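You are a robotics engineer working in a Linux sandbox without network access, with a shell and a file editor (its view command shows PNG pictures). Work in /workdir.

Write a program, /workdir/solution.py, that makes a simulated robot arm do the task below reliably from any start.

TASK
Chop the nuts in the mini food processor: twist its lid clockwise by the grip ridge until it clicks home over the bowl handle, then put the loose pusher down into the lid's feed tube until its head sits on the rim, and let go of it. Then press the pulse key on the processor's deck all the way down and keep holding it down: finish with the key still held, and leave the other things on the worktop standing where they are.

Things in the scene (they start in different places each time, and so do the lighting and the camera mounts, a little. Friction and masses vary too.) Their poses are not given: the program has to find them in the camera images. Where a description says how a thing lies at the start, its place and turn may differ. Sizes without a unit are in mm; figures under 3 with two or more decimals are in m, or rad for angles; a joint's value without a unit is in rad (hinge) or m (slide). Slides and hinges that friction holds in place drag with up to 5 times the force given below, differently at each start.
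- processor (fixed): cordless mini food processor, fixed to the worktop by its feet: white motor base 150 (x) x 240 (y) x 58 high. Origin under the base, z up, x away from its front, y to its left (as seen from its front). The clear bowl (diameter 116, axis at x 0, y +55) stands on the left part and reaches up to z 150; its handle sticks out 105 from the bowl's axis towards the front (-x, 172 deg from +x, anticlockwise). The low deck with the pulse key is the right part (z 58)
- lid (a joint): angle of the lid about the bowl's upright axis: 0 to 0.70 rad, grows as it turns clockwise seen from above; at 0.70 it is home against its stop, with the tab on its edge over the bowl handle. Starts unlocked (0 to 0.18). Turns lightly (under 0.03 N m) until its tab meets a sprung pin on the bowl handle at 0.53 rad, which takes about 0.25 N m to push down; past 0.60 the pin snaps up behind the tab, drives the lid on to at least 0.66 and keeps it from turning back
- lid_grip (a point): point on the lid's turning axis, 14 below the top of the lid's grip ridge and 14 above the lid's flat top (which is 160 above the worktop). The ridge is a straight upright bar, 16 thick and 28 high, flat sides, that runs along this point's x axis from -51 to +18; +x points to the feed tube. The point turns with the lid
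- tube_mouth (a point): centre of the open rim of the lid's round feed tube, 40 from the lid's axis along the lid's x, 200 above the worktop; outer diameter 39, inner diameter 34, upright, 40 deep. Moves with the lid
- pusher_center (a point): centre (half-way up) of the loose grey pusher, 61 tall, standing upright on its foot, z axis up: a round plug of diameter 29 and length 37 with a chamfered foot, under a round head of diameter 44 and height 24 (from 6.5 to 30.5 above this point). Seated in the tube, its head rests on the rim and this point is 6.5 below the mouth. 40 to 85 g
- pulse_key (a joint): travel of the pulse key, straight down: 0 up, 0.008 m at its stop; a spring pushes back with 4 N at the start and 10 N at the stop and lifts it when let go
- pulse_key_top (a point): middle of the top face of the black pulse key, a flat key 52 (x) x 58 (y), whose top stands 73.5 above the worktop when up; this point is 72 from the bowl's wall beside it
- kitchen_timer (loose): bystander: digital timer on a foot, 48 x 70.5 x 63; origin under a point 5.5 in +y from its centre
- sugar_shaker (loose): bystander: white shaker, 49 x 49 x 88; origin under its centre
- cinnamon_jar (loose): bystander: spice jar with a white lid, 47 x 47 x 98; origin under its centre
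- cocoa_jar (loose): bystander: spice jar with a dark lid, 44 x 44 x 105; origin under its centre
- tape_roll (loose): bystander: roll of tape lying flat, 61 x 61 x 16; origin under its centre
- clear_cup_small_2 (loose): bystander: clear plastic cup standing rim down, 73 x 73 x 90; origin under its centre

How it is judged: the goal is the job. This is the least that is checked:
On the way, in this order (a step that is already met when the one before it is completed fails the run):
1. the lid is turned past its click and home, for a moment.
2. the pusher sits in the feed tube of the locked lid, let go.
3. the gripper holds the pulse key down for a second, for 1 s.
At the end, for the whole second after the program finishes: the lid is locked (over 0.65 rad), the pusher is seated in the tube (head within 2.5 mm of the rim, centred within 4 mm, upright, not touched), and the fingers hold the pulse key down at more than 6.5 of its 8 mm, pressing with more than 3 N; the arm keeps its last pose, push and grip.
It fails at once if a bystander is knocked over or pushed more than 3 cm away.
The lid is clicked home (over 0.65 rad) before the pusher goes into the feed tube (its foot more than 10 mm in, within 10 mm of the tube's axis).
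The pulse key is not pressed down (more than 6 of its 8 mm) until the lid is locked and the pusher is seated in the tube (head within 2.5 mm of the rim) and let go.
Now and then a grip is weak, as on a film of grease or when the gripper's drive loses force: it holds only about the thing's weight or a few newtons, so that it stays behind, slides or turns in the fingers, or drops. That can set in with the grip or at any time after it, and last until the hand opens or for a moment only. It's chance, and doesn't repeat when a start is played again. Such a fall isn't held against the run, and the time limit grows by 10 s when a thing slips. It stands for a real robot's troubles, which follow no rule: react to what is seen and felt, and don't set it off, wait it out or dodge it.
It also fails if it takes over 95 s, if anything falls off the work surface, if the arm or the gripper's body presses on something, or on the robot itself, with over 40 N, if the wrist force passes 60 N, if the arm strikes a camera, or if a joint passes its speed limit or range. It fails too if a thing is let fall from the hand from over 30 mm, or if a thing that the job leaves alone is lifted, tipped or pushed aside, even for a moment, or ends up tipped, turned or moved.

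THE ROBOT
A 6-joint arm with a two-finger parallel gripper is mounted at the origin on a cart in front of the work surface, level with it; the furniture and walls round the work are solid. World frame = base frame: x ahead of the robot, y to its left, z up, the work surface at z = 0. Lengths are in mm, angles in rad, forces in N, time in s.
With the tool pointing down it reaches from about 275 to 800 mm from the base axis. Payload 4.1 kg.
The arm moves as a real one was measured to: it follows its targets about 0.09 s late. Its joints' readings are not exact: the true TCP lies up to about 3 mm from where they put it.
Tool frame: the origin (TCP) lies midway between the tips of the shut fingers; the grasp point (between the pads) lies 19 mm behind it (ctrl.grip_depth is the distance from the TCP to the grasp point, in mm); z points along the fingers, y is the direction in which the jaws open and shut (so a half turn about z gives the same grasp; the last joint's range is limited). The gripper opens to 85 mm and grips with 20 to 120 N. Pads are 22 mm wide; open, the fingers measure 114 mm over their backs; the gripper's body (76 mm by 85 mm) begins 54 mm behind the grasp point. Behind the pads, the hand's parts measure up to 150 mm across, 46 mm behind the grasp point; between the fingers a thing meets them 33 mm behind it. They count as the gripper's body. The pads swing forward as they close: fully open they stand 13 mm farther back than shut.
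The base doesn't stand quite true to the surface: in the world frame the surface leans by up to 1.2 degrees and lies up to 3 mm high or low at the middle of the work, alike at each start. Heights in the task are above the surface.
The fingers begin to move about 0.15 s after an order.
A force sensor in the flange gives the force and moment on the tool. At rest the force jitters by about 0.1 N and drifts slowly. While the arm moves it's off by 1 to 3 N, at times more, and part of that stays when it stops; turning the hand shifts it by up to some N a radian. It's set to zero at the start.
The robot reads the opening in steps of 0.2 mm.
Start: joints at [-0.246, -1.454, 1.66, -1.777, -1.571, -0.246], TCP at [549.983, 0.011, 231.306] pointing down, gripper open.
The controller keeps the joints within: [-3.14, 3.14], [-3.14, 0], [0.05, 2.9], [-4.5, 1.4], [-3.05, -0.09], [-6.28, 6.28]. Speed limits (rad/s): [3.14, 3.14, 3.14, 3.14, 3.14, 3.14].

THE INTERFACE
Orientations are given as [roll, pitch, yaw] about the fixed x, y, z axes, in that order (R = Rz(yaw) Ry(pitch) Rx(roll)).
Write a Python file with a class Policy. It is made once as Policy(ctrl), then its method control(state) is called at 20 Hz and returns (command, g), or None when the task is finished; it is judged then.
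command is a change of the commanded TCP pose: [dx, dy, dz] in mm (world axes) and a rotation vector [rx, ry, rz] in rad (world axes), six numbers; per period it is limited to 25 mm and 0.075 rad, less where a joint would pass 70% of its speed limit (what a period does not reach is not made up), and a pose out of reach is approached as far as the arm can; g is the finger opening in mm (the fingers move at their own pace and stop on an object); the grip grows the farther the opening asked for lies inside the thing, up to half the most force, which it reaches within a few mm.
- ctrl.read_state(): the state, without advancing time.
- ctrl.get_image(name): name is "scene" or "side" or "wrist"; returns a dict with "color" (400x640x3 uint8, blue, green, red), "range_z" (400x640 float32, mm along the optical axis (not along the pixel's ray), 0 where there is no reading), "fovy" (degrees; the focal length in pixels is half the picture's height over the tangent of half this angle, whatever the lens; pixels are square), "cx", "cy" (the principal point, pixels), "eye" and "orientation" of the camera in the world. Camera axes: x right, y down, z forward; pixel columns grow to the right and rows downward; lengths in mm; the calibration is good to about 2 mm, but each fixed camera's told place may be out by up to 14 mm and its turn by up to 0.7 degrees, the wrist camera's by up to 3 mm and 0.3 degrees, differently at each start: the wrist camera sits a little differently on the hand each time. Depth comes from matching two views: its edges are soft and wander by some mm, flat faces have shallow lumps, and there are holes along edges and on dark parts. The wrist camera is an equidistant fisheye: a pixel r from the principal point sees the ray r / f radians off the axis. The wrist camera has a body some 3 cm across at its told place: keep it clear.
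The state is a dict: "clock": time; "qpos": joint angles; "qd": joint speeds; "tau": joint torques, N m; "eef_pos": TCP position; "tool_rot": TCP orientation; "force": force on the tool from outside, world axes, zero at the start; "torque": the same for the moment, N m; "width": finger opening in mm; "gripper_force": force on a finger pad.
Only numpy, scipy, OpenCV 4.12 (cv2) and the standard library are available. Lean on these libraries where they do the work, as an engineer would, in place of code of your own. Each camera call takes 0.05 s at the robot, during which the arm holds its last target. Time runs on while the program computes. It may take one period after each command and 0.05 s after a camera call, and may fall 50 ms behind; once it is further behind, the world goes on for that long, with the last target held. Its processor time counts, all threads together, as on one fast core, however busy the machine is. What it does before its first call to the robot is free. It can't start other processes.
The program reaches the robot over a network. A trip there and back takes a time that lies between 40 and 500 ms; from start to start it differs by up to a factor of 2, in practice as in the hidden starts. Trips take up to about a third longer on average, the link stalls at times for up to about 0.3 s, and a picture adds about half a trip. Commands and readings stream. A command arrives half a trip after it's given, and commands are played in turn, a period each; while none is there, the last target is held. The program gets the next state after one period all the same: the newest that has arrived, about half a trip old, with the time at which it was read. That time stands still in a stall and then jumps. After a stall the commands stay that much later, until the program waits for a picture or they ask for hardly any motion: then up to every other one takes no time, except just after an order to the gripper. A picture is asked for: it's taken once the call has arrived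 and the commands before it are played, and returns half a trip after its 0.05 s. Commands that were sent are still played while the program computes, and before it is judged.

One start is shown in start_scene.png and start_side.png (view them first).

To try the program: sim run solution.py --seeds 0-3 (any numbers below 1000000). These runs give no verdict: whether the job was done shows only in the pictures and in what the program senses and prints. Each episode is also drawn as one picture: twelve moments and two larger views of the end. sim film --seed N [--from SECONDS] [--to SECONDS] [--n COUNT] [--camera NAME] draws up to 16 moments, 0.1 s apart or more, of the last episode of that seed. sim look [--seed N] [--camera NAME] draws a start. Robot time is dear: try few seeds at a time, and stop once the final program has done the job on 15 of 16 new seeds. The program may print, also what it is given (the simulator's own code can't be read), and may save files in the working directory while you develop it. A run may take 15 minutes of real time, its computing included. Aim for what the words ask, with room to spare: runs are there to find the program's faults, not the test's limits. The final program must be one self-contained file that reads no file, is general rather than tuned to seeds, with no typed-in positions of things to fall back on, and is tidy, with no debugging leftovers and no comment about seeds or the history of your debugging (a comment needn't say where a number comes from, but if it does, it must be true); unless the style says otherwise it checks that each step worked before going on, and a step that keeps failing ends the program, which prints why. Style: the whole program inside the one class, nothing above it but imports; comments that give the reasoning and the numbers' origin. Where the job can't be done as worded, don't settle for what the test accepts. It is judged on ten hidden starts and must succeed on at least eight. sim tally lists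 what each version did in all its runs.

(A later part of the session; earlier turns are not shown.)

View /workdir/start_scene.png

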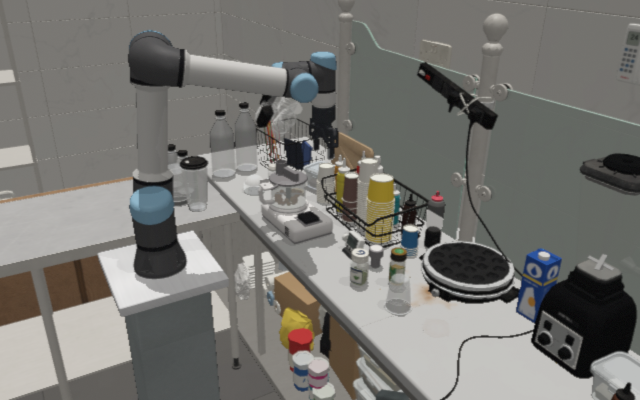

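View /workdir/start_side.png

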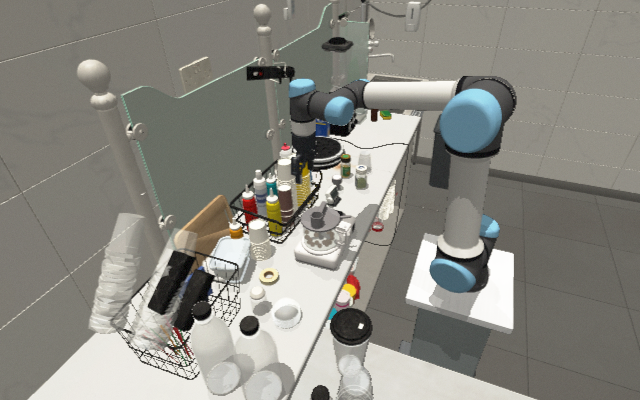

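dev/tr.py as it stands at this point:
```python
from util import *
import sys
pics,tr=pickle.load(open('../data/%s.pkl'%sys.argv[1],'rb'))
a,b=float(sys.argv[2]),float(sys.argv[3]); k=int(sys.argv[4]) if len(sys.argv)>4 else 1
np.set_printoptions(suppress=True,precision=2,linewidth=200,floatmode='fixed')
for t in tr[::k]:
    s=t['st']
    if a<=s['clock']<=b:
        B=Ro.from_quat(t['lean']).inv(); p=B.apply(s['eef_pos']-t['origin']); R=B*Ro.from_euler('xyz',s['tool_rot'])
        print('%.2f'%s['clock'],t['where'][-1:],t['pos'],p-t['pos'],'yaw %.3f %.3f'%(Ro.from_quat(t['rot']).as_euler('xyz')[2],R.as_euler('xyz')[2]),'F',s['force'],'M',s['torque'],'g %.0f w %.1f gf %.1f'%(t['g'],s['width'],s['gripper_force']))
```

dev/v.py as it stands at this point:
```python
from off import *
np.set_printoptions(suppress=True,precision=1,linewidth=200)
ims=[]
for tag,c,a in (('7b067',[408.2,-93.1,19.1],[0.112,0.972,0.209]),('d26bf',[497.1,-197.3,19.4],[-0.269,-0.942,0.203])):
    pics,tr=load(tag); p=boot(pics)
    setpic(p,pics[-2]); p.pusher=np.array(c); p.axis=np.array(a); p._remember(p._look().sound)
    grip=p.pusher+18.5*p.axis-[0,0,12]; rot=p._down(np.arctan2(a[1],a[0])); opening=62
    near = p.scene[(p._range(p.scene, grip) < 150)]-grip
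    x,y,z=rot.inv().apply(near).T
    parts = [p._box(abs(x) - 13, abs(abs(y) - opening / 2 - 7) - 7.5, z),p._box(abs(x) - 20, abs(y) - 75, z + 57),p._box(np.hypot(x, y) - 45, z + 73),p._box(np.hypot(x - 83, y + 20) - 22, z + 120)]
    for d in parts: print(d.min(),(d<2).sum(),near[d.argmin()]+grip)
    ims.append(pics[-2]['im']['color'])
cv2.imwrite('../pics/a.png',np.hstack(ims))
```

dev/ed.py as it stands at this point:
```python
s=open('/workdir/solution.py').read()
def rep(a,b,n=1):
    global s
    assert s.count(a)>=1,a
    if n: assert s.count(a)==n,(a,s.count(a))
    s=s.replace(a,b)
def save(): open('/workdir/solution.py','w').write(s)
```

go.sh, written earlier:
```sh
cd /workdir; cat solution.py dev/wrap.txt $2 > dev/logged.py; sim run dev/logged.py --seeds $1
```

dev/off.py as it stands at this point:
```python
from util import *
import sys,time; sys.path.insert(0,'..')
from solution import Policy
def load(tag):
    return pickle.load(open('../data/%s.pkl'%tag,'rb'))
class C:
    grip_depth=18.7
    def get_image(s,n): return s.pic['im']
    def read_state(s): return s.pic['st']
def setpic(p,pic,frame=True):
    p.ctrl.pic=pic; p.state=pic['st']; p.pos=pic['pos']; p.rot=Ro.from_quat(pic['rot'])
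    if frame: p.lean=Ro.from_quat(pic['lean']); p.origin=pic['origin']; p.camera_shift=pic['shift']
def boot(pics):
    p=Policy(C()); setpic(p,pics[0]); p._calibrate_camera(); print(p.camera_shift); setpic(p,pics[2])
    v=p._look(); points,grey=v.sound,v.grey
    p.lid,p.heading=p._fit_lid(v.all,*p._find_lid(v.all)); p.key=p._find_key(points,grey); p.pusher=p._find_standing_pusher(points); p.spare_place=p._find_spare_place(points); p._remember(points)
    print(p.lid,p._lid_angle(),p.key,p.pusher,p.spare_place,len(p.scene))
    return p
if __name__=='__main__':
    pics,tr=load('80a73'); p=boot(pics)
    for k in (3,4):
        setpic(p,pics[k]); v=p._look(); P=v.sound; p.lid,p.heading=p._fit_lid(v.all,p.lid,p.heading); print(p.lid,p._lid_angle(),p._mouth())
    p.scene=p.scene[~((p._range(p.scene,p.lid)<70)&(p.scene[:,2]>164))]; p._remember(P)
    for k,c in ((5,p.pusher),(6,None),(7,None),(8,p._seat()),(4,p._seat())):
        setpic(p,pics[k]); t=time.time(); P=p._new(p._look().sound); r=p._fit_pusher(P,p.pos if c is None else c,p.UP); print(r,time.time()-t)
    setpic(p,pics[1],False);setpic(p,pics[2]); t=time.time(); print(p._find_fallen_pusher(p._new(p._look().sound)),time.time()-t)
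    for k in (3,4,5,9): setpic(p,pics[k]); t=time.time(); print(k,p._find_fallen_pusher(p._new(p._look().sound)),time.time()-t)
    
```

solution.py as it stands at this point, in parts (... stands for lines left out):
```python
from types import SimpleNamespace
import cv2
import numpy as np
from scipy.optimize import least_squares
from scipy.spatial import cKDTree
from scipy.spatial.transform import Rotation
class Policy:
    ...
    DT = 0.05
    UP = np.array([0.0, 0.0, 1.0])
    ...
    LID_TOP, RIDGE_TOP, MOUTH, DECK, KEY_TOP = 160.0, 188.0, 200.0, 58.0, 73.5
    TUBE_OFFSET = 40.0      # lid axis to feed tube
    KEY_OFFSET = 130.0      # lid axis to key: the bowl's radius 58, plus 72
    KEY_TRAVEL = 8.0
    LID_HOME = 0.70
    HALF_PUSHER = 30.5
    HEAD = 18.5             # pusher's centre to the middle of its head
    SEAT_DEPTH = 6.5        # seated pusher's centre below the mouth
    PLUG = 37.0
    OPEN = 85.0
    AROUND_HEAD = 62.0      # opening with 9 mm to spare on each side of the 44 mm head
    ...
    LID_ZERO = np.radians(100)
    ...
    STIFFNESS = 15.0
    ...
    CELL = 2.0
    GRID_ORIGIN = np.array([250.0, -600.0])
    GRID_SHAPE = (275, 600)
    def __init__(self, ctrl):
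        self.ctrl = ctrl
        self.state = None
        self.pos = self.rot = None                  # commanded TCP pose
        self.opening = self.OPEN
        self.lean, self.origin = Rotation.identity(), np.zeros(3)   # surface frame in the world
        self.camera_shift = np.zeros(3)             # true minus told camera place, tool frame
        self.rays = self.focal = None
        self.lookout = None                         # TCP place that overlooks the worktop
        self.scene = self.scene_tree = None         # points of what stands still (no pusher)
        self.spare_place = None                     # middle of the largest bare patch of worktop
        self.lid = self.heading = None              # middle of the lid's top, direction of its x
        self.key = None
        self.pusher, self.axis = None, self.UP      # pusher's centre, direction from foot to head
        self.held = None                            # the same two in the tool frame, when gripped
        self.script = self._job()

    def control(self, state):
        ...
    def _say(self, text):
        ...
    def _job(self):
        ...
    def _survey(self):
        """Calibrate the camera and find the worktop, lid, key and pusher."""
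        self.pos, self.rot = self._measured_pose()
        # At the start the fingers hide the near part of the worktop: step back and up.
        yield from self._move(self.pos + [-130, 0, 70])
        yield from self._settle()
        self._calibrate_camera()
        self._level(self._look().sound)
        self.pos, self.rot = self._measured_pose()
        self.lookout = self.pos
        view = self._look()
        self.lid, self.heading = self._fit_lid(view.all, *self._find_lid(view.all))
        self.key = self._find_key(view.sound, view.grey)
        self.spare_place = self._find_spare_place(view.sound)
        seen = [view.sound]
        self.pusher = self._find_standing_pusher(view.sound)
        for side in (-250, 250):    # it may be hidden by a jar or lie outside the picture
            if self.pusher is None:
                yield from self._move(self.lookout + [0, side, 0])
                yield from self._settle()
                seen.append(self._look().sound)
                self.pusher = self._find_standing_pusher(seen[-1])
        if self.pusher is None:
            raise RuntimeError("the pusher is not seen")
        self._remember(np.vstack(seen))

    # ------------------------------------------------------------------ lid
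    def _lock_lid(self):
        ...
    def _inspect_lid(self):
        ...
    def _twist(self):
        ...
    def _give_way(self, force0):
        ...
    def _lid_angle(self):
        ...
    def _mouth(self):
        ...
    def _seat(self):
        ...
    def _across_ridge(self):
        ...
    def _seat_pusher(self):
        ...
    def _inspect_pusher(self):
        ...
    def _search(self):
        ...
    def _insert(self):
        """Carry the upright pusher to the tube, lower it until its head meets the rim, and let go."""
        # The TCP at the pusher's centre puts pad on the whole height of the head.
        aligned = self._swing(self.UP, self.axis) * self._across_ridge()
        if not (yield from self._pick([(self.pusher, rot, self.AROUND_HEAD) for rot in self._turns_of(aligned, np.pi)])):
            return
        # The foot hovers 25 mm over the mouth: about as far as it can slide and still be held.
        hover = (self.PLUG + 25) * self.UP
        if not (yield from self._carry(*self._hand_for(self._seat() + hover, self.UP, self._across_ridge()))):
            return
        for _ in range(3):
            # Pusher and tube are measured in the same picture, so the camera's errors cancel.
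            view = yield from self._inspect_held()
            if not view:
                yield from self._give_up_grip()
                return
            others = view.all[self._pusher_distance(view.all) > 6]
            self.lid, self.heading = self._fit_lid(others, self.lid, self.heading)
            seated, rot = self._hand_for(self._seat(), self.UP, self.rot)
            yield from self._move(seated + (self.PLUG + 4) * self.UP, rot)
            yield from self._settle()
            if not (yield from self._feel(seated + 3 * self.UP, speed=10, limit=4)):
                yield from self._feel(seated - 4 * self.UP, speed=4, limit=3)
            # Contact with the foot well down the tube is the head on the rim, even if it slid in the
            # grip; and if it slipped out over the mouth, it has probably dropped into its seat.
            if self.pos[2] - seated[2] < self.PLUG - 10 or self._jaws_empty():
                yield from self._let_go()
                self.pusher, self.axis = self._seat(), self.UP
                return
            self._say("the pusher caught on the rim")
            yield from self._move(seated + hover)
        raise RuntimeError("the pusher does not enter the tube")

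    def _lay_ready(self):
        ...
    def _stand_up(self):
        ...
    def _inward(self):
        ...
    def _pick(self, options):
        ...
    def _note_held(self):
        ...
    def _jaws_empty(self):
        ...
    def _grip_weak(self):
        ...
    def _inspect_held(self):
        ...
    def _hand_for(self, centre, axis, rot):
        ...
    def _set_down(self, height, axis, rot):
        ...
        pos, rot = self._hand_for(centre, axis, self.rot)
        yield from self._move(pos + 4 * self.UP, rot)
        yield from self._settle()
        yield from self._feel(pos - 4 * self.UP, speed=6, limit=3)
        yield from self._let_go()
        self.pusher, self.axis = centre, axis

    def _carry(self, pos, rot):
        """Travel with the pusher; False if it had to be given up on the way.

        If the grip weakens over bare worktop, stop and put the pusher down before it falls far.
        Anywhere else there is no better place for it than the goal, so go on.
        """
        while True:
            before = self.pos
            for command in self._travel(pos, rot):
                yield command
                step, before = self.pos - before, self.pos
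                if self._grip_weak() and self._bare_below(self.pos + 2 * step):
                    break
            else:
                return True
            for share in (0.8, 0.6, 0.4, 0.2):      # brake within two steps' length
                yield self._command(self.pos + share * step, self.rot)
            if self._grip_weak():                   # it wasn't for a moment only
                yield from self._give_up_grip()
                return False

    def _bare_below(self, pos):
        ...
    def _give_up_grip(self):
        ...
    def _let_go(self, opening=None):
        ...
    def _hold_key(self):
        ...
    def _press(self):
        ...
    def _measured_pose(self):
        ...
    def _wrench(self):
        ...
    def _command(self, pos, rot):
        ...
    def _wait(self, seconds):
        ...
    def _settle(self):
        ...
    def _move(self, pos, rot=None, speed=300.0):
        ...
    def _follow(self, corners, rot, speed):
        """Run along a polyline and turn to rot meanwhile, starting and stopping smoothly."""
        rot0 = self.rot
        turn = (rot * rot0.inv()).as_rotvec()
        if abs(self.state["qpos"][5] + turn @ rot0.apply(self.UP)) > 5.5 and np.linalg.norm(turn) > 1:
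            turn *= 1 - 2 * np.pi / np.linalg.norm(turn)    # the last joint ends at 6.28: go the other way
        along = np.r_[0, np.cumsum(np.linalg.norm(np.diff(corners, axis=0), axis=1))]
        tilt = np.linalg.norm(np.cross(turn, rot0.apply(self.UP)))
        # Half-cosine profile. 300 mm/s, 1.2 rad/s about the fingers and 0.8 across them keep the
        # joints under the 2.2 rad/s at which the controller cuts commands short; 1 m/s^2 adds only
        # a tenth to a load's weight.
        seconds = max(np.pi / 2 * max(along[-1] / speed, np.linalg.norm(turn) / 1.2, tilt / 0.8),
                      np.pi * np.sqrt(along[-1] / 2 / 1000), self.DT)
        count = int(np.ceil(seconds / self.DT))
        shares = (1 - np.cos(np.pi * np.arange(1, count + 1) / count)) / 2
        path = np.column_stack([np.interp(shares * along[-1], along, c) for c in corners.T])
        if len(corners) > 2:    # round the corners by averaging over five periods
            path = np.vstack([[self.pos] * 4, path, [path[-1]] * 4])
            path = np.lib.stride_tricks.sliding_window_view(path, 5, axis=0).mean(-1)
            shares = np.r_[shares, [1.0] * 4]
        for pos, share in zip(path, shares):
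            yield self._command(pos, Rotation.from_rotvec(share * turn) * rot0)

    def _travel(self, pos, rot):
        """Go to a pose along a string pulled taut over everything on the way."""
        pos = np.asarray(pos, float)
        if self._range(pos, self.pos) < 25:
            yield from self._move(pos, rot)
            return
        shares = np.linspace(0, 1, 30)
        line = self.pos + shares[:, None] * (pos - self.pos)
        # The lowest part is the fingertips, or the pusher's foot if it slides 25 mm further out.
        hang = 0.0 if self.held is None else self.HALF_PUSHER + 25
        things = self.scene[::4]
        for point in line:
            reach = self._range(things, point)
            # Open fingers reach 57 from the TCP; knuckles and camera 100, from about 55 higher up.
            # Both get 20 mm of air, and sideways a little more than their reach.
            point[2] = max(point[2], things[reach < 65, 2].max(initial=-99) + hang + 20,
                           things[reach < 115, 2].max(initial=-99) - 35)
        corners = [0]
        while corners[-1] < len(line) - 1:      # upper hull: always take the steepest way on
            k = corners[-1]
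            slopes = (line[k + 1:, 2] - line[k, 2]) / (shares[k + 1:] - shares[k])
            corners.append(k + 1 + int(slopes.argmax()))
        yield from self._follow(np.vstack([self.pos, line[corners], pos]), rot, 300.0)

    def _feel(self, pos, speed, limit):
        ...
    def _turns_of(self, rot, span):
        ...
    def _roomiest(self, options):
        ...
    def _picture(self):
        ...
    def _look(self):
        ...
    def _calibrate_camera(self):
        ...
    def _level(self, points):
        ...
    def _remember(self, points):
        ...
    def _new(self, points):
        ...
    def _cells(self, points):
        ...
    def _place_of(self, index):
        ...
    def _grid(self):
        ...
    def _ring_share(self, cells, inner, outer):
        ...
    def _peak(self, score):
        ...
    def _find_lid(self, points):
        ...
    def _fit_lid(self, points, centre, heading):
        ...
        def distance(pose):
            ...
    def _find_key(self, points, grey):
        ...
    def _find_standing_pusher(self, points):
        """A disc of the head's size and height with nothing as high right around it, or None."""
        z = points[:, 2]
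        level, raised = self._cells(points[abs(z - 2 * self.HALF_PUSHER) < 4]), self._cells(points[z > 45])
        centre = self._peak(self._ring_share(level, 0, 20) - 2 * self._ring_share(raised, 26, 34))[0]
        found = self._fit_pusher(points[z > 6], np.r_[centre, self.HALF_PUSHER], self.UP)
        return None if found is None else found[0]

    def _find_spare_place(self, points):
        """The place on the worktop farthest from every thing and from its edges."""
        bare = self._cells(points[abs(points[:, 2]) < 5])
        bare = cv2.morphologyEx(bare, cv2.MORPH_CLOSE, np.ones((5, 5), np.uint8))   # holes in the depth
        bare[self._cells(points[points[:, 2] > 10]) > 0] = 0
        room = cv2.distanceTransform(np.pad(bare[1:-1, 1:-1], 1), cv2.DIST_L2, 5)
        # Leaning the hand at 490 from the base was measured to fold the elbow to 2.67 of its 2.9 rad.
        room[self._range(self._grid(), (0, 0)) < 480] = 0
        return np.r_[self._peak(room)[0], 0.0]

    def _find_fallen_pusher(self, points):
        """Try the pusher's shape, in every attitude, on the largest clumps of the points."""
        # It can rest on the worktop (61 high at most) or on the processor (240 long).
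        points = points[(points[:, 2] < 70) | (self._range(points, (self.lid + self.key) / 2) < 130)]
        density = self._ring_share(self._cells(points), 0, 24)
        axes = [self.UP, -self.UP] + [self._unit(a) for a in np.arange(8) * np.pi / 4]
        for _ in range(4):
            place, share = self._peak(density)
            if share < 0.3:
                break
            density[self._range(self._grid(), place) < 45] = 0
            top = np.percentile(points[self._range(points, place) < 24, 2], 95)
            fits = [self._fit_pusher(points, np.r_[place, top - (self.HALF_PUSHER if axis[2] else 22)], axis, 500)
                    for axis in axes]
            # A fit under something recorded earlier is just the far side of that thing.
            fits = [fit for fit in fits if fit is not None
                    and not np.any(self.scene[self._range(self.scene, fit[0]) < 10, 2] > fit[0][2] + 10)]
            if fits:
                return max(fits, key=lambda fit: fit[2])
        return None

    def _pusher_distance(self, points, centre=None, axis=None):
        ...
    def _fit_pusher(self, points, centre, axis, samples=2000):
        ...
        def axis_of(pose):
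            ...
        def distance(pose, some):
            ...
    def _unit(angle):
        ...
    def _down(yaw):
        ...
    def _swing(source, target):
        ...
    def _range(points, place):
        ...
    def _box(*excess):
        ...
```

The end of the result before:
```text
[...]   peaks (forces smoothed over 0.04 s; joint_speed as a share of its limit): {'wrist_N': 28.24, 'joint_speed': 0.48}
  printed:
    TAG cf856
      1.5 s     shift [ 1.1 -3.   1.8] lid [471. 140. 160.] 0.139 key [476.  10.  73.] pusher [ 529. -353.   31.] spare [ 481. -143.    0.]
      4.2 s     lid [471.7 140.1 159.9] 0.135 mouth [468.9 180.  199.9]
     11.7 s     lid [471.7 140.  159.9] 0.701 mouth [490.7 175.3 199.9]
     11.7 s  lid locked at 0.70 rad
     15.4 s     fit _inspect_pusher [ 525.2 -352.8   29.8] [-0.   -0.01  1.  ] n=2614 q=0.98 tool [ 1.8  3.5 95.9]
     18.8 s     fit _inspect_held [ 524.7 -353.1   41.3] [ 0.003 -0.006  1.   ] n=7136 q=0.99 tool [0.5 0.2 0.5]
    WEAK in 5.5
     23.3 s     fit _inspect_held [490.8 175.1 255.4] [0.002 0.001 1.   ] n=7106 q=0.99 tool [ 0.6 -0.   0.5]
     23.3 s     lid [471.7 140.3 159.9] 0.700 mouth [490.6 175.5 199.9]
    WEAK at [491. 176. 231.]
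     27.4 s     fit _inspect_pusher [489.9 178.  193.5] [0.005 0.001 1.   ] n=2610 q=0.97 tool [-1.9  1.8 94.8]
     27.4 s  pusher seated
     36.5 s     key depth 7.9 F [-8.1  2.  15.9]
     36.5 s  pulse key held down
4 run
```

```bash
cd /workdir/dev; python3 tr.py 6421d 23.3 25 2 | cut -c1-60,130-; python3 tr.py 6421d 30.2 32 2| cut -c1-60,130-; python3 tr.py b8070 22.8 24.5 2| cut -c1-60,130-; echo; python3 tr.py 6421d 40 43 2| cut -c1-60,130-; cat > v.py <<'E'
from off import *
ims=[]
for tag,ks in (('6421d',(-5,-4,-2,-1)),('5db37',(-1,)),('b8070',(-1,))):
    pics,tr=load(tag); ims+=[pics[k]['im']['color'] for k in ks]
cv2.imwrite('../pics/a.png',np.vstack([np.hstack(ims[i:i+2]) for i in (0,2,4)]))
E
python3 v.py; cd ..; sim film --seed 10 --from 40 --to 42.5 --n 16 --camera scene
```

View /workdir/pics/a.png

```text
23.34 ['_settle'] [ 535.99 -261.78   31.20] [-0.06  0.02  6.w 62.1 gf 0.0
23.43 ['_settle'] [ 535.99 -261.78   31.20] [-0.11  0.07  1.w 62.1 gf 0.0
23.54 ['_wait'] [ 535.99 -261.78   31.20] [-0.09  0.05 -0.0562.1 gf 0.0
23.64 ['_wait'] [ 535.99 -261.78   31.20] [-0.01  0.00 -0.0562.1 gf 0.0
23.73 ['_wait'] [ 535.99 -261.78   31.20] [-0.00 -0.00 -0.0162.1 gf 0.0
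23.84 ['_wait'] [ 535.99 -261.78   31.20] [ 0.00  0.00 -0.0051.3 gf 0.0
23.94 ['_wait'] [ 535.99 -261.78   31.20] [ 0.26 -0.16  0.3742.3 gf 60.5
24.04 ['_wait'] [ 535.99 -261.78   31.20] [ 0.25 -0.13  0.3542.3 gf 60.5
24.14 ['_follow'] [ 535.99 -261.78   32.35] [ 0.22 -0.17 -0.w 42.3 gf 60.6
24.24 ['_follow'] [ 535.99 -261.78   39.06] [ 0.03 -0.02 -7.w 44.0 gf 2.2
24.34 ['_follow'] [ 535.99 -261.78   43.20] [ -0.11   0.12 -30 w 43.5 gf 1.9
24.43 ['_settle'] [ 535.99 -261.78   43.20] [-0.06  0.07 -4.w 43.5 gf 1.6
24.54 ['_settle'] [ 535.99 -261.78   43.20] [ 0.12 -0.09 -0.w 43.5 gf 1.3
24.85 ['_wait'] [ 535.99 -261.78   43.20] [ 0.00 -0.01  0.0043.5 gf 1.3
24.94 ['_wait'] [ 535.99 -261.78   43.20] [ 0.02 -0.03  0.0243.5 gf 1.3
30.21 ['_wait'] [ 537.27 -261.45   31.24] [-0.07  0.05 -0.102.1 gf 0.0
30.31 ['_wait'] [ 537.27 -261.45   31.24] [-0.02  0.01 -0.052.1 gf 0.0
30.41 ['_wait'] [ 537.27 -261.45   31.24] [ 0.00 -0.01 -0.02w 61.5 gf 0.0
30.51 ['_wait'] [ 537.27 -261.45   31.24] [-0.01  0.01 -0.027.6 gf 0.0
30.61 ['_wait'] [ 537.27 -261.45   31.24] [ 0.20 -0.18  0.342.3 gf 60.6
30.71 ['_wait'] [ 537.27 -261.45   31.24] [ 0.21 -0.18  0.372.3 gf 60.6
30.81 ['_follow'] [ 537.27 -261.45   35.39] [ 0.17 -0.16 -3. 43.0 gf 32.6
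30.91 ['_follow'] [ 537.27 -261.45   42.10] [ -0.03   0.02 -g 30 w 43.4 gf 8.9
31.00 ['_settle'] [ 537.27 -261.45   43.24] [-0.16  0.14 -9.0 w 43.4 gf 12.2
31.10 ['_settle'] [ 537.27 -261.45   43.24] [-0.02  0.01 -3.0 w 43.2 gf 14.5
31.21 ['_feel'] [ 537.27 -261.45   42.74] [ 0.09 -0.07  0.39w 43.2 gf 14.6
31.57 ['_feel'] [ 537.27 -261.45   41.74] [-0.03  0.01  1.44w 43.2 gf 14.6
31.68 ['_feel'] [ 537.27 -261.45   40.74] [-0.01 -0.01  1.81w 43.2 gf 14.6
31.77 ['_feel'] [ 537.27 -261.45   39.74] [-0.02  0.01  1.83w 43.2 gf 14.6
31.88 ['_feel'] [ 537.27 -261.45   38.74] [-0.04  0.00  1.82w 43.2 gf 14.6
31.98 ['_feel'] [ 537.27 -261.45   37.74] [-0.03  0.02  1.89w 43.2 gf 14.6
22.85 ['_wait'] [ 452.44 -384.23   33.04] [-0.06  0.07 -0.03w 62.1 gf 0.0
22.95 ['_wait'] [ 452.44 -384.23   33.04] [-0.01  0.01 -0.05w 62.1 gf 0.0
23.05 ['_wait'] [ 452.44 -384.23   33.04] [-0.01 -0.00 -0.02w 62.1 gf 0.0
23.15 ['_wait'] [ 452.44 -384.23   33.04] [ 0.00 -0.00  0.00w 51.3 gf 0.0
23.25 ['_wait'] [ 452.44 -384.23   33.04] [ 0.17 -0.26  0.38w 42.3 gf 60.3
23.35 ['_wait'] [ 452.44 -384.23   33.04] [ 0.16 -0.25  0.36w 42.3 gf 60.3
23.45 ['_follow'] [ 452.44 -384.23   34.19] [ 0.15 -0.25 -0.0 w 42.7 gf 47.7
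23.55 ['_follow'] [ 452.44 -384.23   40.90] [ 0.01 -0.06 -7.0 w 44.2 gf 2.5
23.65 ['_follow'] [ 452.44 -384.23   45.04] [ -0.10   0.12 -g 30 w 44.2 gf 1.7
23.75 ['_settle'] [ 452.44 -384.23   45.04] [-0.02  0.08 -4. 43.5 gf 0.9
23.85 ['_settle'] [ 452.44 -384.23   45.04] [ 0.11 -0.12 -0.0 w 43.5 gf 1.7
24.23 ['_wait'] [ 452.44 -384.23   44.76] [ 0.01 -0.02  0.30w 43.5 gf 1.8
24.32 ['_wait'] [ 452.44 -384.23   44.76] [ 0.02 -0.02  0.16w 43.5 gf 1.8
24.43 ['_wait'] [ 452.44 -384.23   44.76] [ 0.01 -0.00  0.02w 43.5 gf 1.8

40.02 ['_carry'] [ 536.72 -260.84  101.72] [ -0.08   0.05 -20 w 42.3 gf 60.7
40.12 ['_carry'] [ 536.72 -260.84  121.46] [ -0.06   0.06 -30 w 42.3 gf 60.7
40.22 ['_carry'] [ 536.72 -260.84  143.55] [ -0.03   0.01 -330 w 42.3 gf 60.7
40.32 ['_carry'] [ 536.72 -260.84  167.72] [  0.02   0.00 -430 w 42.3 gf 60.7
40.42 ['_carry'] [ 536.27 -253.49  188.15] [  0.55  -7.42 -4 30 w 42.3 gf 60.7
40.52 ['_carry'] [ 535.14 -235.30  201.91] [  1.59 -24.76 -3 30 w 43.7 gf 10.6
40.62 ['_carry'] [ 533.47 -208.30  210.17] [  2.82 -43.75 -2 30 w 43.7 gf 8.7
40.72 ['_carry'] [ 531.75 -180.34  218.45] [  3.40 -52.98 -1 30 w 43.7 gf 8.7
40.82 ['_carry'] [ 530.00 -152.02  226.83] [  3.53 -54.95 -1 30 w 43.7 gf 8.7
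40.91 ['_carry'] [ 528.25 -123.70  235.22] [  3.70 -57.63 -1 30 w 44.7 gf 0.0
41.01 ['_carry'] [526.52 -95.74 243.50] [  3.72 -57.28 -16.9 w 45.1 gf 0.0
41.12 ['_carry'] [524.83 -68.49 251.57] [  3.52 -53.90 -15.9 w 45.1 gf 0.0
41.22 ['_carry'] [523.22 -42.28 259.33] [  3.41 -52.19 -15.4 w 34.2 gf 0.0
41.32 ['_carry'] [521.68 -17.46 266.68] [  3.25 -49.84 -14.7 w 30.1 gf 0.0
41.42 ['_carry'] [520.24   5.82 272.50] [  3.07 -47.01 -12.8 w 29.9 gf 0.0
41.52 ['_carry'] [518.91  27.45 275.42] [  2.87 -43.92  -8.4 w 29.9 gf 0.0
41.62 ['_carry'] [517.69  47.09 275.85] [  2.67 -40.38  -3.3 w 29.9 gf 0.0
41.72 ['_carry'] [516.64  64.21 275.85] [  2.37 -35.97  -0.5 w 29.9 gf 0.0
41.82 ['_carry'] [515.82  77.37 274.71] [  1.93 -29.66   1.1 w 29.9 gf 0.0
41.92 ['_carry'] [515.42  83.94 269.95] [  1.25 -19.27   5.9 w 29.9 gf 0.0
42.02 ['_carry'] [515.34  85.11 262.92] [ 0.56 -7.91 11.38] 9 gf 0.0
42.11 ['_carry'] [515.34  85.11 257.96] [ 0.16 -1.82 12.04] 9 gf 0.0
42.22 ['_carry'] [515.34  85.11 255.88] [-0.03 -0.04  6.97] 9 gf 0.0
42.32 ['_carry'] [515.34  85.11 255.46] [-0.07  0.03  2.56] 29.9 gf 0.0
42.42 ['_settle'] [515.34  85.11 255.46] [-0.03 -0.02  0.49] 29.9 gf 0.0
42.64 ['_follow'] [515.41  85.20 260.20] [-0.07 -0.10 -4.76].9 gf 0.0
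42.75 ['_follow'] [515.57  85.41 271.62] [ -0.28  -0.28 -15.5 w 29.9 gf 0.0
42.84 ['_follow'] [515.72  85.62 283.05] [ -0.46  -0.44 -22.5 w 32.5 gf 0.0
42.95 ['_follow'] [515.79  85.71 287.79] [ -0.24  -0.30 -15.5 w 48.3 gf 0.0
picture: /workdir/pics/part_1_10.png
```

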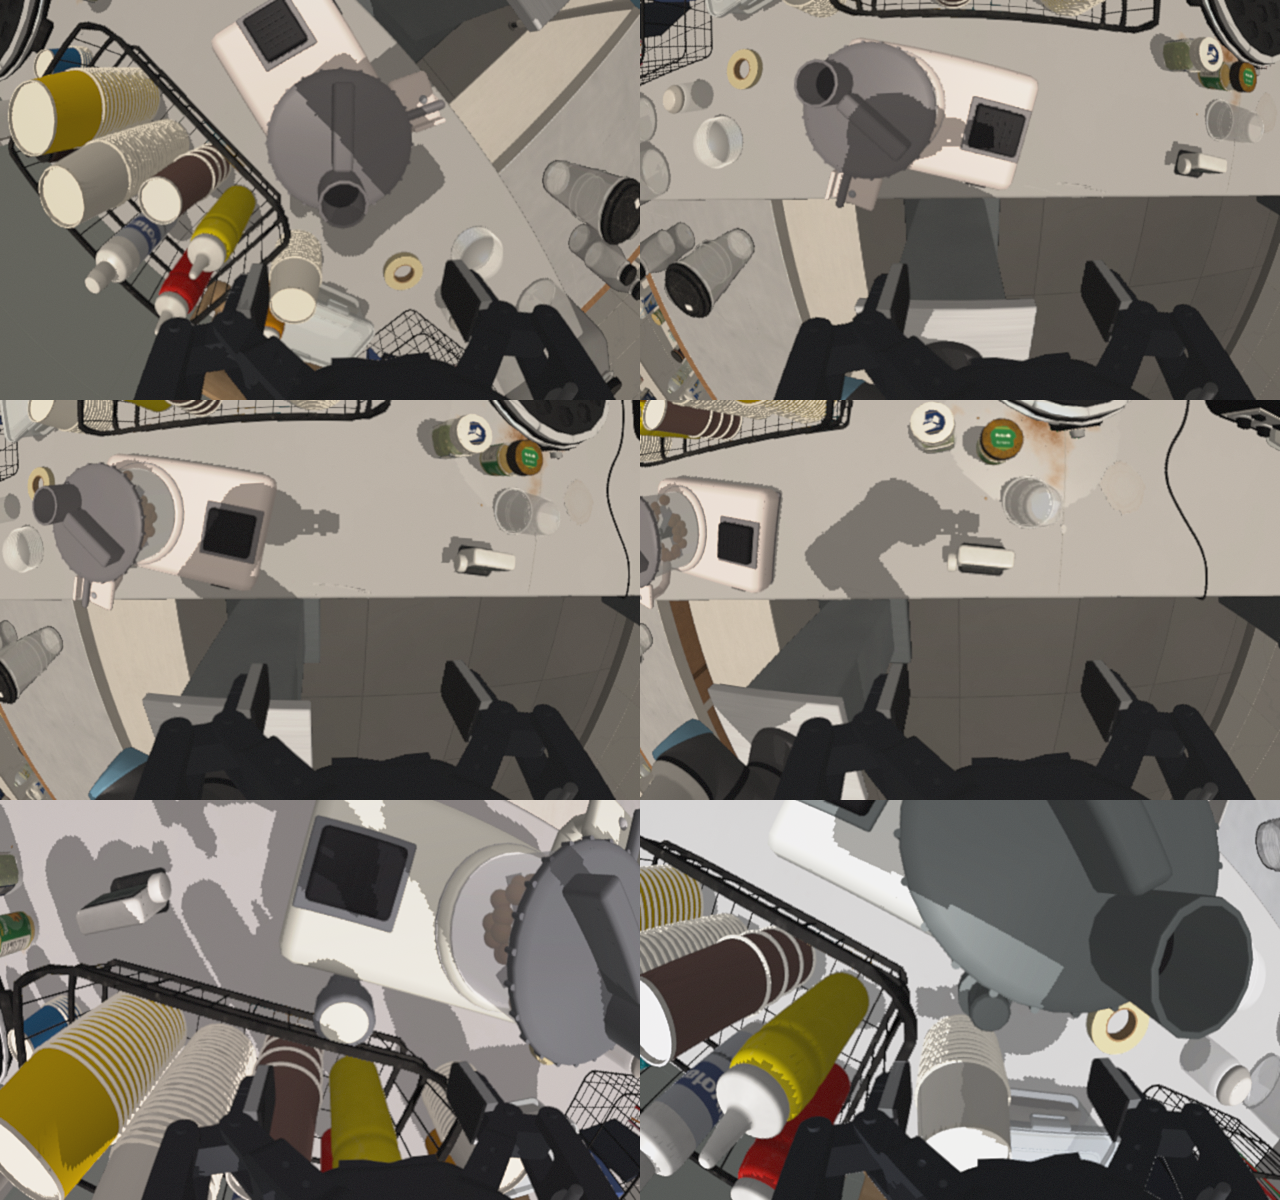

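```bash
cd /workdir/dev; python3 - <<'E'
import ed
from ed import rep, save
rep('''        # The foot hovers 25 mm over the mouth: about as far as it can slide and still be held.
        hover = (self.PLUG + 25) * self.UP
        if not (yield from self._carry(*self._hand_for(self._seat() + hover, self.UP, self._across_ridge()))):
            return
''','''        # The foot hovers 28 mm over the mouth: as far as it can slide and still be held.
        hover = (self.PLUG + 28) * self.UP
        goal, rot = self._hand_for(self._seat() + hover, self.UP, self._across_ridge())
        # A fall from high up among the clutter can't be made good. So stay low as far as the bare
        # patch, rise there, and cross the processor by the shortest way.
        legs = [(goal, 400.0)]
        if self._range(self.pos, self.lid) > self.KEY_OFFSET + 45:      # beyond the deck's end
            legs[:0] = [([*self.spare_place[:2], self.pos[2]], 200.0), ([*self.spare_place[:2], goal[2]], 300.0)]
        for pos, speed in legs:
            if not (yield from self._carry(pos, rot, speed)):
                return
''')
rep("    def _carry(self, pos, rot):","    def _carry(self, pos, rot, speed=200.0):")
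rep("for command in self._travel(pos, rot):","for command in self._travel(pos, rot, speed):")
rep("    def _travel(self, pos, rot):","    def _travel(self, pos, rot, speed=300.0):")
rep('''            yield from self._move(pos, rot)
            return
        shares''','''            yield from self._move(pos, rot, speed)
            return
        shares''')
rep("pos]), rot, 300.0)","pos]), rot, speed)")
rep('''        # The lowest part is the fingertips, or the pusher's foot if it slides 25 mm further out.
        hang = 0.0 if self.held is None else self.HALF_PUSHER + 25
''','''        # The lowest part is the fingertips or the pusher's foot; with the 20 of air below, that may slide by 27.
        hang = 0.0 if self.held is None else self.HALF_PUSHER + 7
''')
rep('''        self.spare_place = self._find_spare_place(view.sound)
''','')
rep('''        self._remember(np.vstack(seen))
''','''        self._remember(np.vstack(seen))
        self.spare_place = self._find_spare_place(view.sound)
''')
rep("# middle of the largest bare patch of worktop","# middle of the bare patch of worktop by the processor")
s=ed.s
a=s.index("    def _find_spare_place("); b=s.index("    def _find_fallen_pusher(")
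ed.s=s[:a]+'''    def _find_spare_place(self, points):
        """The place nearest the lid that is 95 mm (the hand's reach) from all things and from the edge."""
        bare = self._cells(points[abs(points[:, 2]) < 5])
        bare = cv2.morphologyEx(bare, cv2.MORPH_CLOSE, np.ones((31, 31), np.uint8))     # fills in the pusher
        bare[self._cells(self.scene[self.scene[:, 2] > 10]) > 0] = 0
        room = self.CELL * cv2.distanceTransform(np.pad(bare[1:-1, 1:-1], 1), cv2.DIST_L2, 5)
        # Leaning the hand at 490 from the base was measured to fold the elbow to 2.67 of its 2.9 rad.
        room[self._range(self._grid(), (0, 0)) < 480] = 0
        return np.r_[self._peak(np.minimum(room, 95) - 0.1 * self._range(self._grid(), self.lid))[0], 0.0]

'''+s[b:]
rep("Half-cosine profile. 300 mm/s, 1.2 rad/s about the fingers and 0.8 across them keep the\n        # joints under","Half-cosine profile. These speeds, with 1.2 rad/s about the fingers and 0.8 across them, keep the\n        # joints under")
save()
E
sed -i 's/p.spare_place=p._find_spare_place(points); p._remember(points)/p._remember(points); p.spare_place=p._find_spare_place(points)/' off.py
python3 - <<'E'
from off import *
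import io,contextlib
for tag in '80a73 95e40 7b067 d26bf 7d925 f4b70 6421d 5db37 b8070 cf856 b176f dcc2b f16fc bb521'.split():
    with contextlib.redirect_stdout(io.StringIO()): p=boot(load(tag)[0])
    print(tag,p.key.round(),p.pusher.round(),p.spare_place,p._range(p.scene,p.spare_place).min().round(),p._bare_below(p.spare_place),p._range(p.spare_place,p.lid).round())
E
cat > weak.txt <<'E'
    weak_at = None; over = False; legs = 0
    def _carry(s, pos, rot, speed=200.0):
        s.legs += 1
        leg, t = {'6421d':(1,0.7),'5db37':(2,0.3),'b8070':(2,0.7),'cf856':(3,0.6)}[s.tag]
        if s.legs == leg: s.weak_at = s.state['clock'] + t + 0.2
        return (yield from _Base._carry(s, pos, rot, speed))
    def _command(s, pos, rot):
        c, g = _Base._command(s, pos, rot)
        if s.weak_at is not None and s.state['clock'] > s.weak_at - 0.3 and not s.over:
            if g > 50 or s.state['width'] < 36: s.over = True
            else:
                s.n = getattr(s, 'n', 0) + 1
                if s.n == 1: print('WEAK at', pos.round(0))
                if s.n < 19: g = 43.7 if s.n < 14 else 45.0
        return c, g
E
cd ..; sh dev/go.sh 10-13 dev/weak.txt | grep -v "_find_st\|drawn\|  lid"
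```

```text
80a73 [492.  82.  74.] [ 450. -299.   31.] [489. -61.   0.] 96.0 True 269.0
95e40 [454. -15.  74.] [ 387. -457.   31.] [ 489. -165.    0.] 96.0 True 275.0
7b067 [452.  15.  73.] [ 395. -204.   31.] [ 465. -123.    0.] 103.0 True 268.0
d26bf [467.  36.  73.] [ 436. -250.   31.] [ 471. -101.    0.] 91.0 True 263.0
7d925 [470.  53.  73.] [ 481. -219.   31.] [489. -85.   0.] 97.0 True 268.0
f4b70 [444. -21.  74.] [ 511. -258.   31.] [ 453. -167.    0.] 109.0 True 276.0
6421d [458. -68.  73.] [ 538. -260.   31.] [ 451. -221.    0.] 116.0 True 281.0
5db37 [475. -13.  73.] [ 545. -288.   31.] [ 451. -289.    0.] 92.0 True 407.0
b8070 [487. -10.  74.] [ 455. -384.   31.] [ 491. -153.    0.] 96.0 True 270.0
cf856 [476.  10.  73.] [ 529. -353.   31.] [ 471. -131.    0.] 103.0 True 271.0
b176f [499. -25.  73.] [ 506. -140.   31.] [ 449. -313.    0.] 91.0 True 413.0
dcc2b [455.  34.  74.] [ 529. -207.   31.] [ 445. -203.    0.] 94.0 True 365.0
f16fc [469.  46.  74.] [ 398. -198.   31.] [481. -91.   0.] 99.0 True 268.0
bb521 [438.  52.  73.] [ 538. -229.   31.] [473. -85.   0.] 97.0 True 267.0
seed 10: ran (80.01 s, 2.29 s of it while the program computed)
  peaks (forces smoothed over 0.04 s; joint_speed as a share of its limit): {'wrist_N': 22.94, 'joint_speed': 0.54}
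  printed:
    TAG 6421d
      1.5 s     shift [ 3.   0.4 -1.3] lid [487.  58. 160.] 0.087 key [458. -68.  73.] pusher [ 538. -260.   31.] spare [ 451. -221.    0.]
     15.0 s     fit _inspect_pusher [ 536.1 -261.9   31.2] [-0.011  0.004  1.   ] n=2600 q=0.98 tool [ 2.6  0.1 94.5]
     19.6 s     fit _inspect_held [ 536.5 -261.8   42.6] [-0.004  0.005  1.   ] n=6770 q=0.99 tool [-0.4  0.2  0.6]
    WEAK at [ 536. -262.   70.]
     21.5 s  the pusher slips in the fingers
     22.2 s     fit _inspect_pusher None
     23.8 s     fit _inspect_pusher [ 523.7 -307.3   20. ] [ 0.012 -0.976  0.216] n=3136 q=0.99 tool [ 2.  -0.9 94.9]
     24.3 s     fit _inspect_pusher [ 523.7 -307.4   20. ] [ 0.016 -0.975  0.221] n=3130 q=0.99 tool [ 2.1 -0.9 94.9]
     24.3 s  the pusher lies on its side: moving it into the open
     28.7 s     fit _inspect_held [ 523.4 -308.3   31.5] [ 0.013 -0.976  0.219] n=7792 q=0.99 tool [  0.3  -0.8 -10.3]
     32.0 s     fit _inspect_held [ 450.3 -220.7   44.1] [-0.88   0.43   0.202] n=7758 q=0.99 tool [  0.3  -1.5 -10.3]
     35.6 s     fit _inspect_pusher [ 453.4 -222.1   19.6] [-0.879  0.427  0.214] n=3018 q=0.99 tool [ 0.1  2.7 94.4]
     36.0 s     fit _inspect_pusher [ 453.4 -222.    19.6] [-0.881  0.422  0.213] n=3000 q=0.99 tool [ 0.2  2.7 94.4]
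     36.0 s  standing the pusher up
     45.1 s     fit _inspect_held [ 453.6 -222.3   31. ] [-0.877  0.432  0.212] n=6711 q=0.99 tool [11.5  0.1  6. ]
     50.6 s     fit _inspect_held [ 450.9 -220.9   55.3] [ 0.001 -0.004  1.   ] n=6692 q=0.99 tool [11.7  0.1  6.1]
     55.7 s     fit _inspect_pusher [ 450.1 -219.4   31.2] [-0.009  0.004  1.   ] n=2587 q=0.97 tool [-0.5  1.8 94.3]
     58.6 s     fit _inspect_held [ 449.9 -219.5   42.5] [-0.003  0.005  1.   ] n=6759 q=0.99 tool [0.2 0.1 0.7]
     61.7 s     fit _inspect_held [516.   85.7 257.8] [-0.005  0.005  1.   ] n=6741 q=0.99 tool [0.1 0.1 0.7]
     69.1 s     fit _inspect_pusher [515.2  86.8 193. ] [-0.005 -0.004  1.   ] n=2534 q=0.97 tool [-0.2  1.4 94.8]
     69.1 s  pusher seated
     78.6 s     key depth 8.5 F [-7.4  3.3 16.1]
     78.6 s  pulse key held down
seed 11: ran (50.13 s, 1.41 s of it while the program computed)
  peaks (forces smoothed over 0.04 s; joint_speed as a share of its limit): {'wrist_N': 19.37, 'joint_speed': 0.47}
  printed:
    TAG 5db37
      1.6 s     shift [ 3.5 -2.2 -0.3] lid [475. 118. 160.] 0.065 key [475. -13.  73.] pusher [ 545. -288.   31.] spare [ 451. -289.    0.]
     15.5 s     fit _inspect_pusher [ 543.9 -286.5   30.1] [-0.003 -0.008  1.   ] n=2549 q=0.97 tool [-0.7  1.6 95.5]
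     19.1 s     fit _inspect_held [ 543.6 -287.4   41.6] [-0.001 -0.004  1.   ] n=6890 q=0.99 tool [0.9 0.1 0.5]
    WEAK at [ 451. -289.   66.]
     22.4 s  the pusher slips in the fingers
     25.1 s     fit _inspect_pusher [ 451.  -288.7   30.1] [ 0.002 -0.008  1.   ] n=2576 q=0.97 tool [-0.5  0.1 95.4]
     28.2 s     fit _inspect_held [ 450.4 -289.5   41.6] [ 0.007 -0.008  1.   ] n=6878 q=0.99 tool [1.  0.2 0.5]
     31.8 s     fit _inspect_held [496.9 152.8 258.8] [-0.006  0.004  1.   ] n=6809 q=0.99 tool [0.9 0.  0.5]
     39.7 s     fit _inspect_pusher [496.8 154.  194.5] [ 0.004 -0.009  1.   ] n=2585 q=0.97 tool [-0.8  0.4 94.4]
     39.7 s  pusher seated
     48.7 s     key depth 7.4 F [-8.1  1.5 16.1]
     48.7 s  pulse key held down
seed 12: ran (30.19 s, 1.38 s of it while the program computed)
  peaks (forces smoothed over 0.04 s; joint_speed as a share of its limit): {'wrist_N': 8.91, 'joint_speed': 0.47}
  printed:
    TAG b8070
      1.5 s     shift [ 0.2 -1.4  1.5] lid [490. 117. 161.] 0.122 key [487. -10.  74.] pusher [ 455. -384.   31.] spare [ 491. -153.    0.]
     15.2 s     fit _inspect_pusher [ 452.8 -384.4   33. ] [-0.005  0.003  1.   ] n=2765 q=0.98 tool [ 1.2  1.8 93. ]
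     19.1 s     fit _inspect_held [ 452.9 -384.8   44.8] [-0.004  0.002  1.   ] n=7166 q=0.99 tool [ 0.4 -0.   0.2]
    WEAK at [ 491. -153.  174.]
     23.4 s  the pusher slips in the fingers
     26.2 s     fit _inspect_pusher None
     28.0 s     fit _inspect_pusher [ 549.9 -184.5   20.5] [ 0.869 -0.445  0.218] n=3079 q=0.99 tool [ 0.9  1.  95.4]
     28.6 s     fit _inspect_pusher [ 550.1 -184.5   20.5] [ 0.863 -0.456  0.217] n=3063 q=0.99 tool [ 0.9  0.9 95.4]
     28.6 s  the pusher lies on its side: moving it into the open
     28.6 s  stopped: there is no room for the hand
seed 13: ran (36.91 s, 0.91 s of it while the program computed)
  peaks (forces smoothed over 0.04 s; joint_speed as a share of its limit): {'wrist_N': 18.85, 'joint_speed': 0.48}
  printed:
    TAG cf856
      1.5 s     shift [ 1.1 -3.   1.8] lid [471. 140. 160.] 0.139 key [476.  10.  73.] pusher [ 529. -353.   31.] spare [ 471. -131.    0.]
     15.4 s     fit _inspect_pusher [ 524.9 -352.7   29.9] [ 0.002 -0.006  1.   ] n=2620 q=0.98 tool [ 1.8  3.8 95.8]
     18.9 s     fit _inspect_held [ 524.6 -353.    41.3] [ 0.001 -0.003  1.   ] n=7120 q=0.99 tool [ 0.4 -0.1  0.6]
    WEAK at [478. -24. 259.]
     25.5 s  the pusher slips in the fingers
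     26.3 s     fit _inspect_pusher [490.  176.7 193.5] [ 0.007 -0.005  1.   ] n=2635 q=0.98 tool [-0.9  1.3 94.8]
     26.3 s  pusher seated
     35.5 s     key depth 7.9 F [-7.5  1.6 16. ]
     35.5 s  pulse key held down
4 run
```

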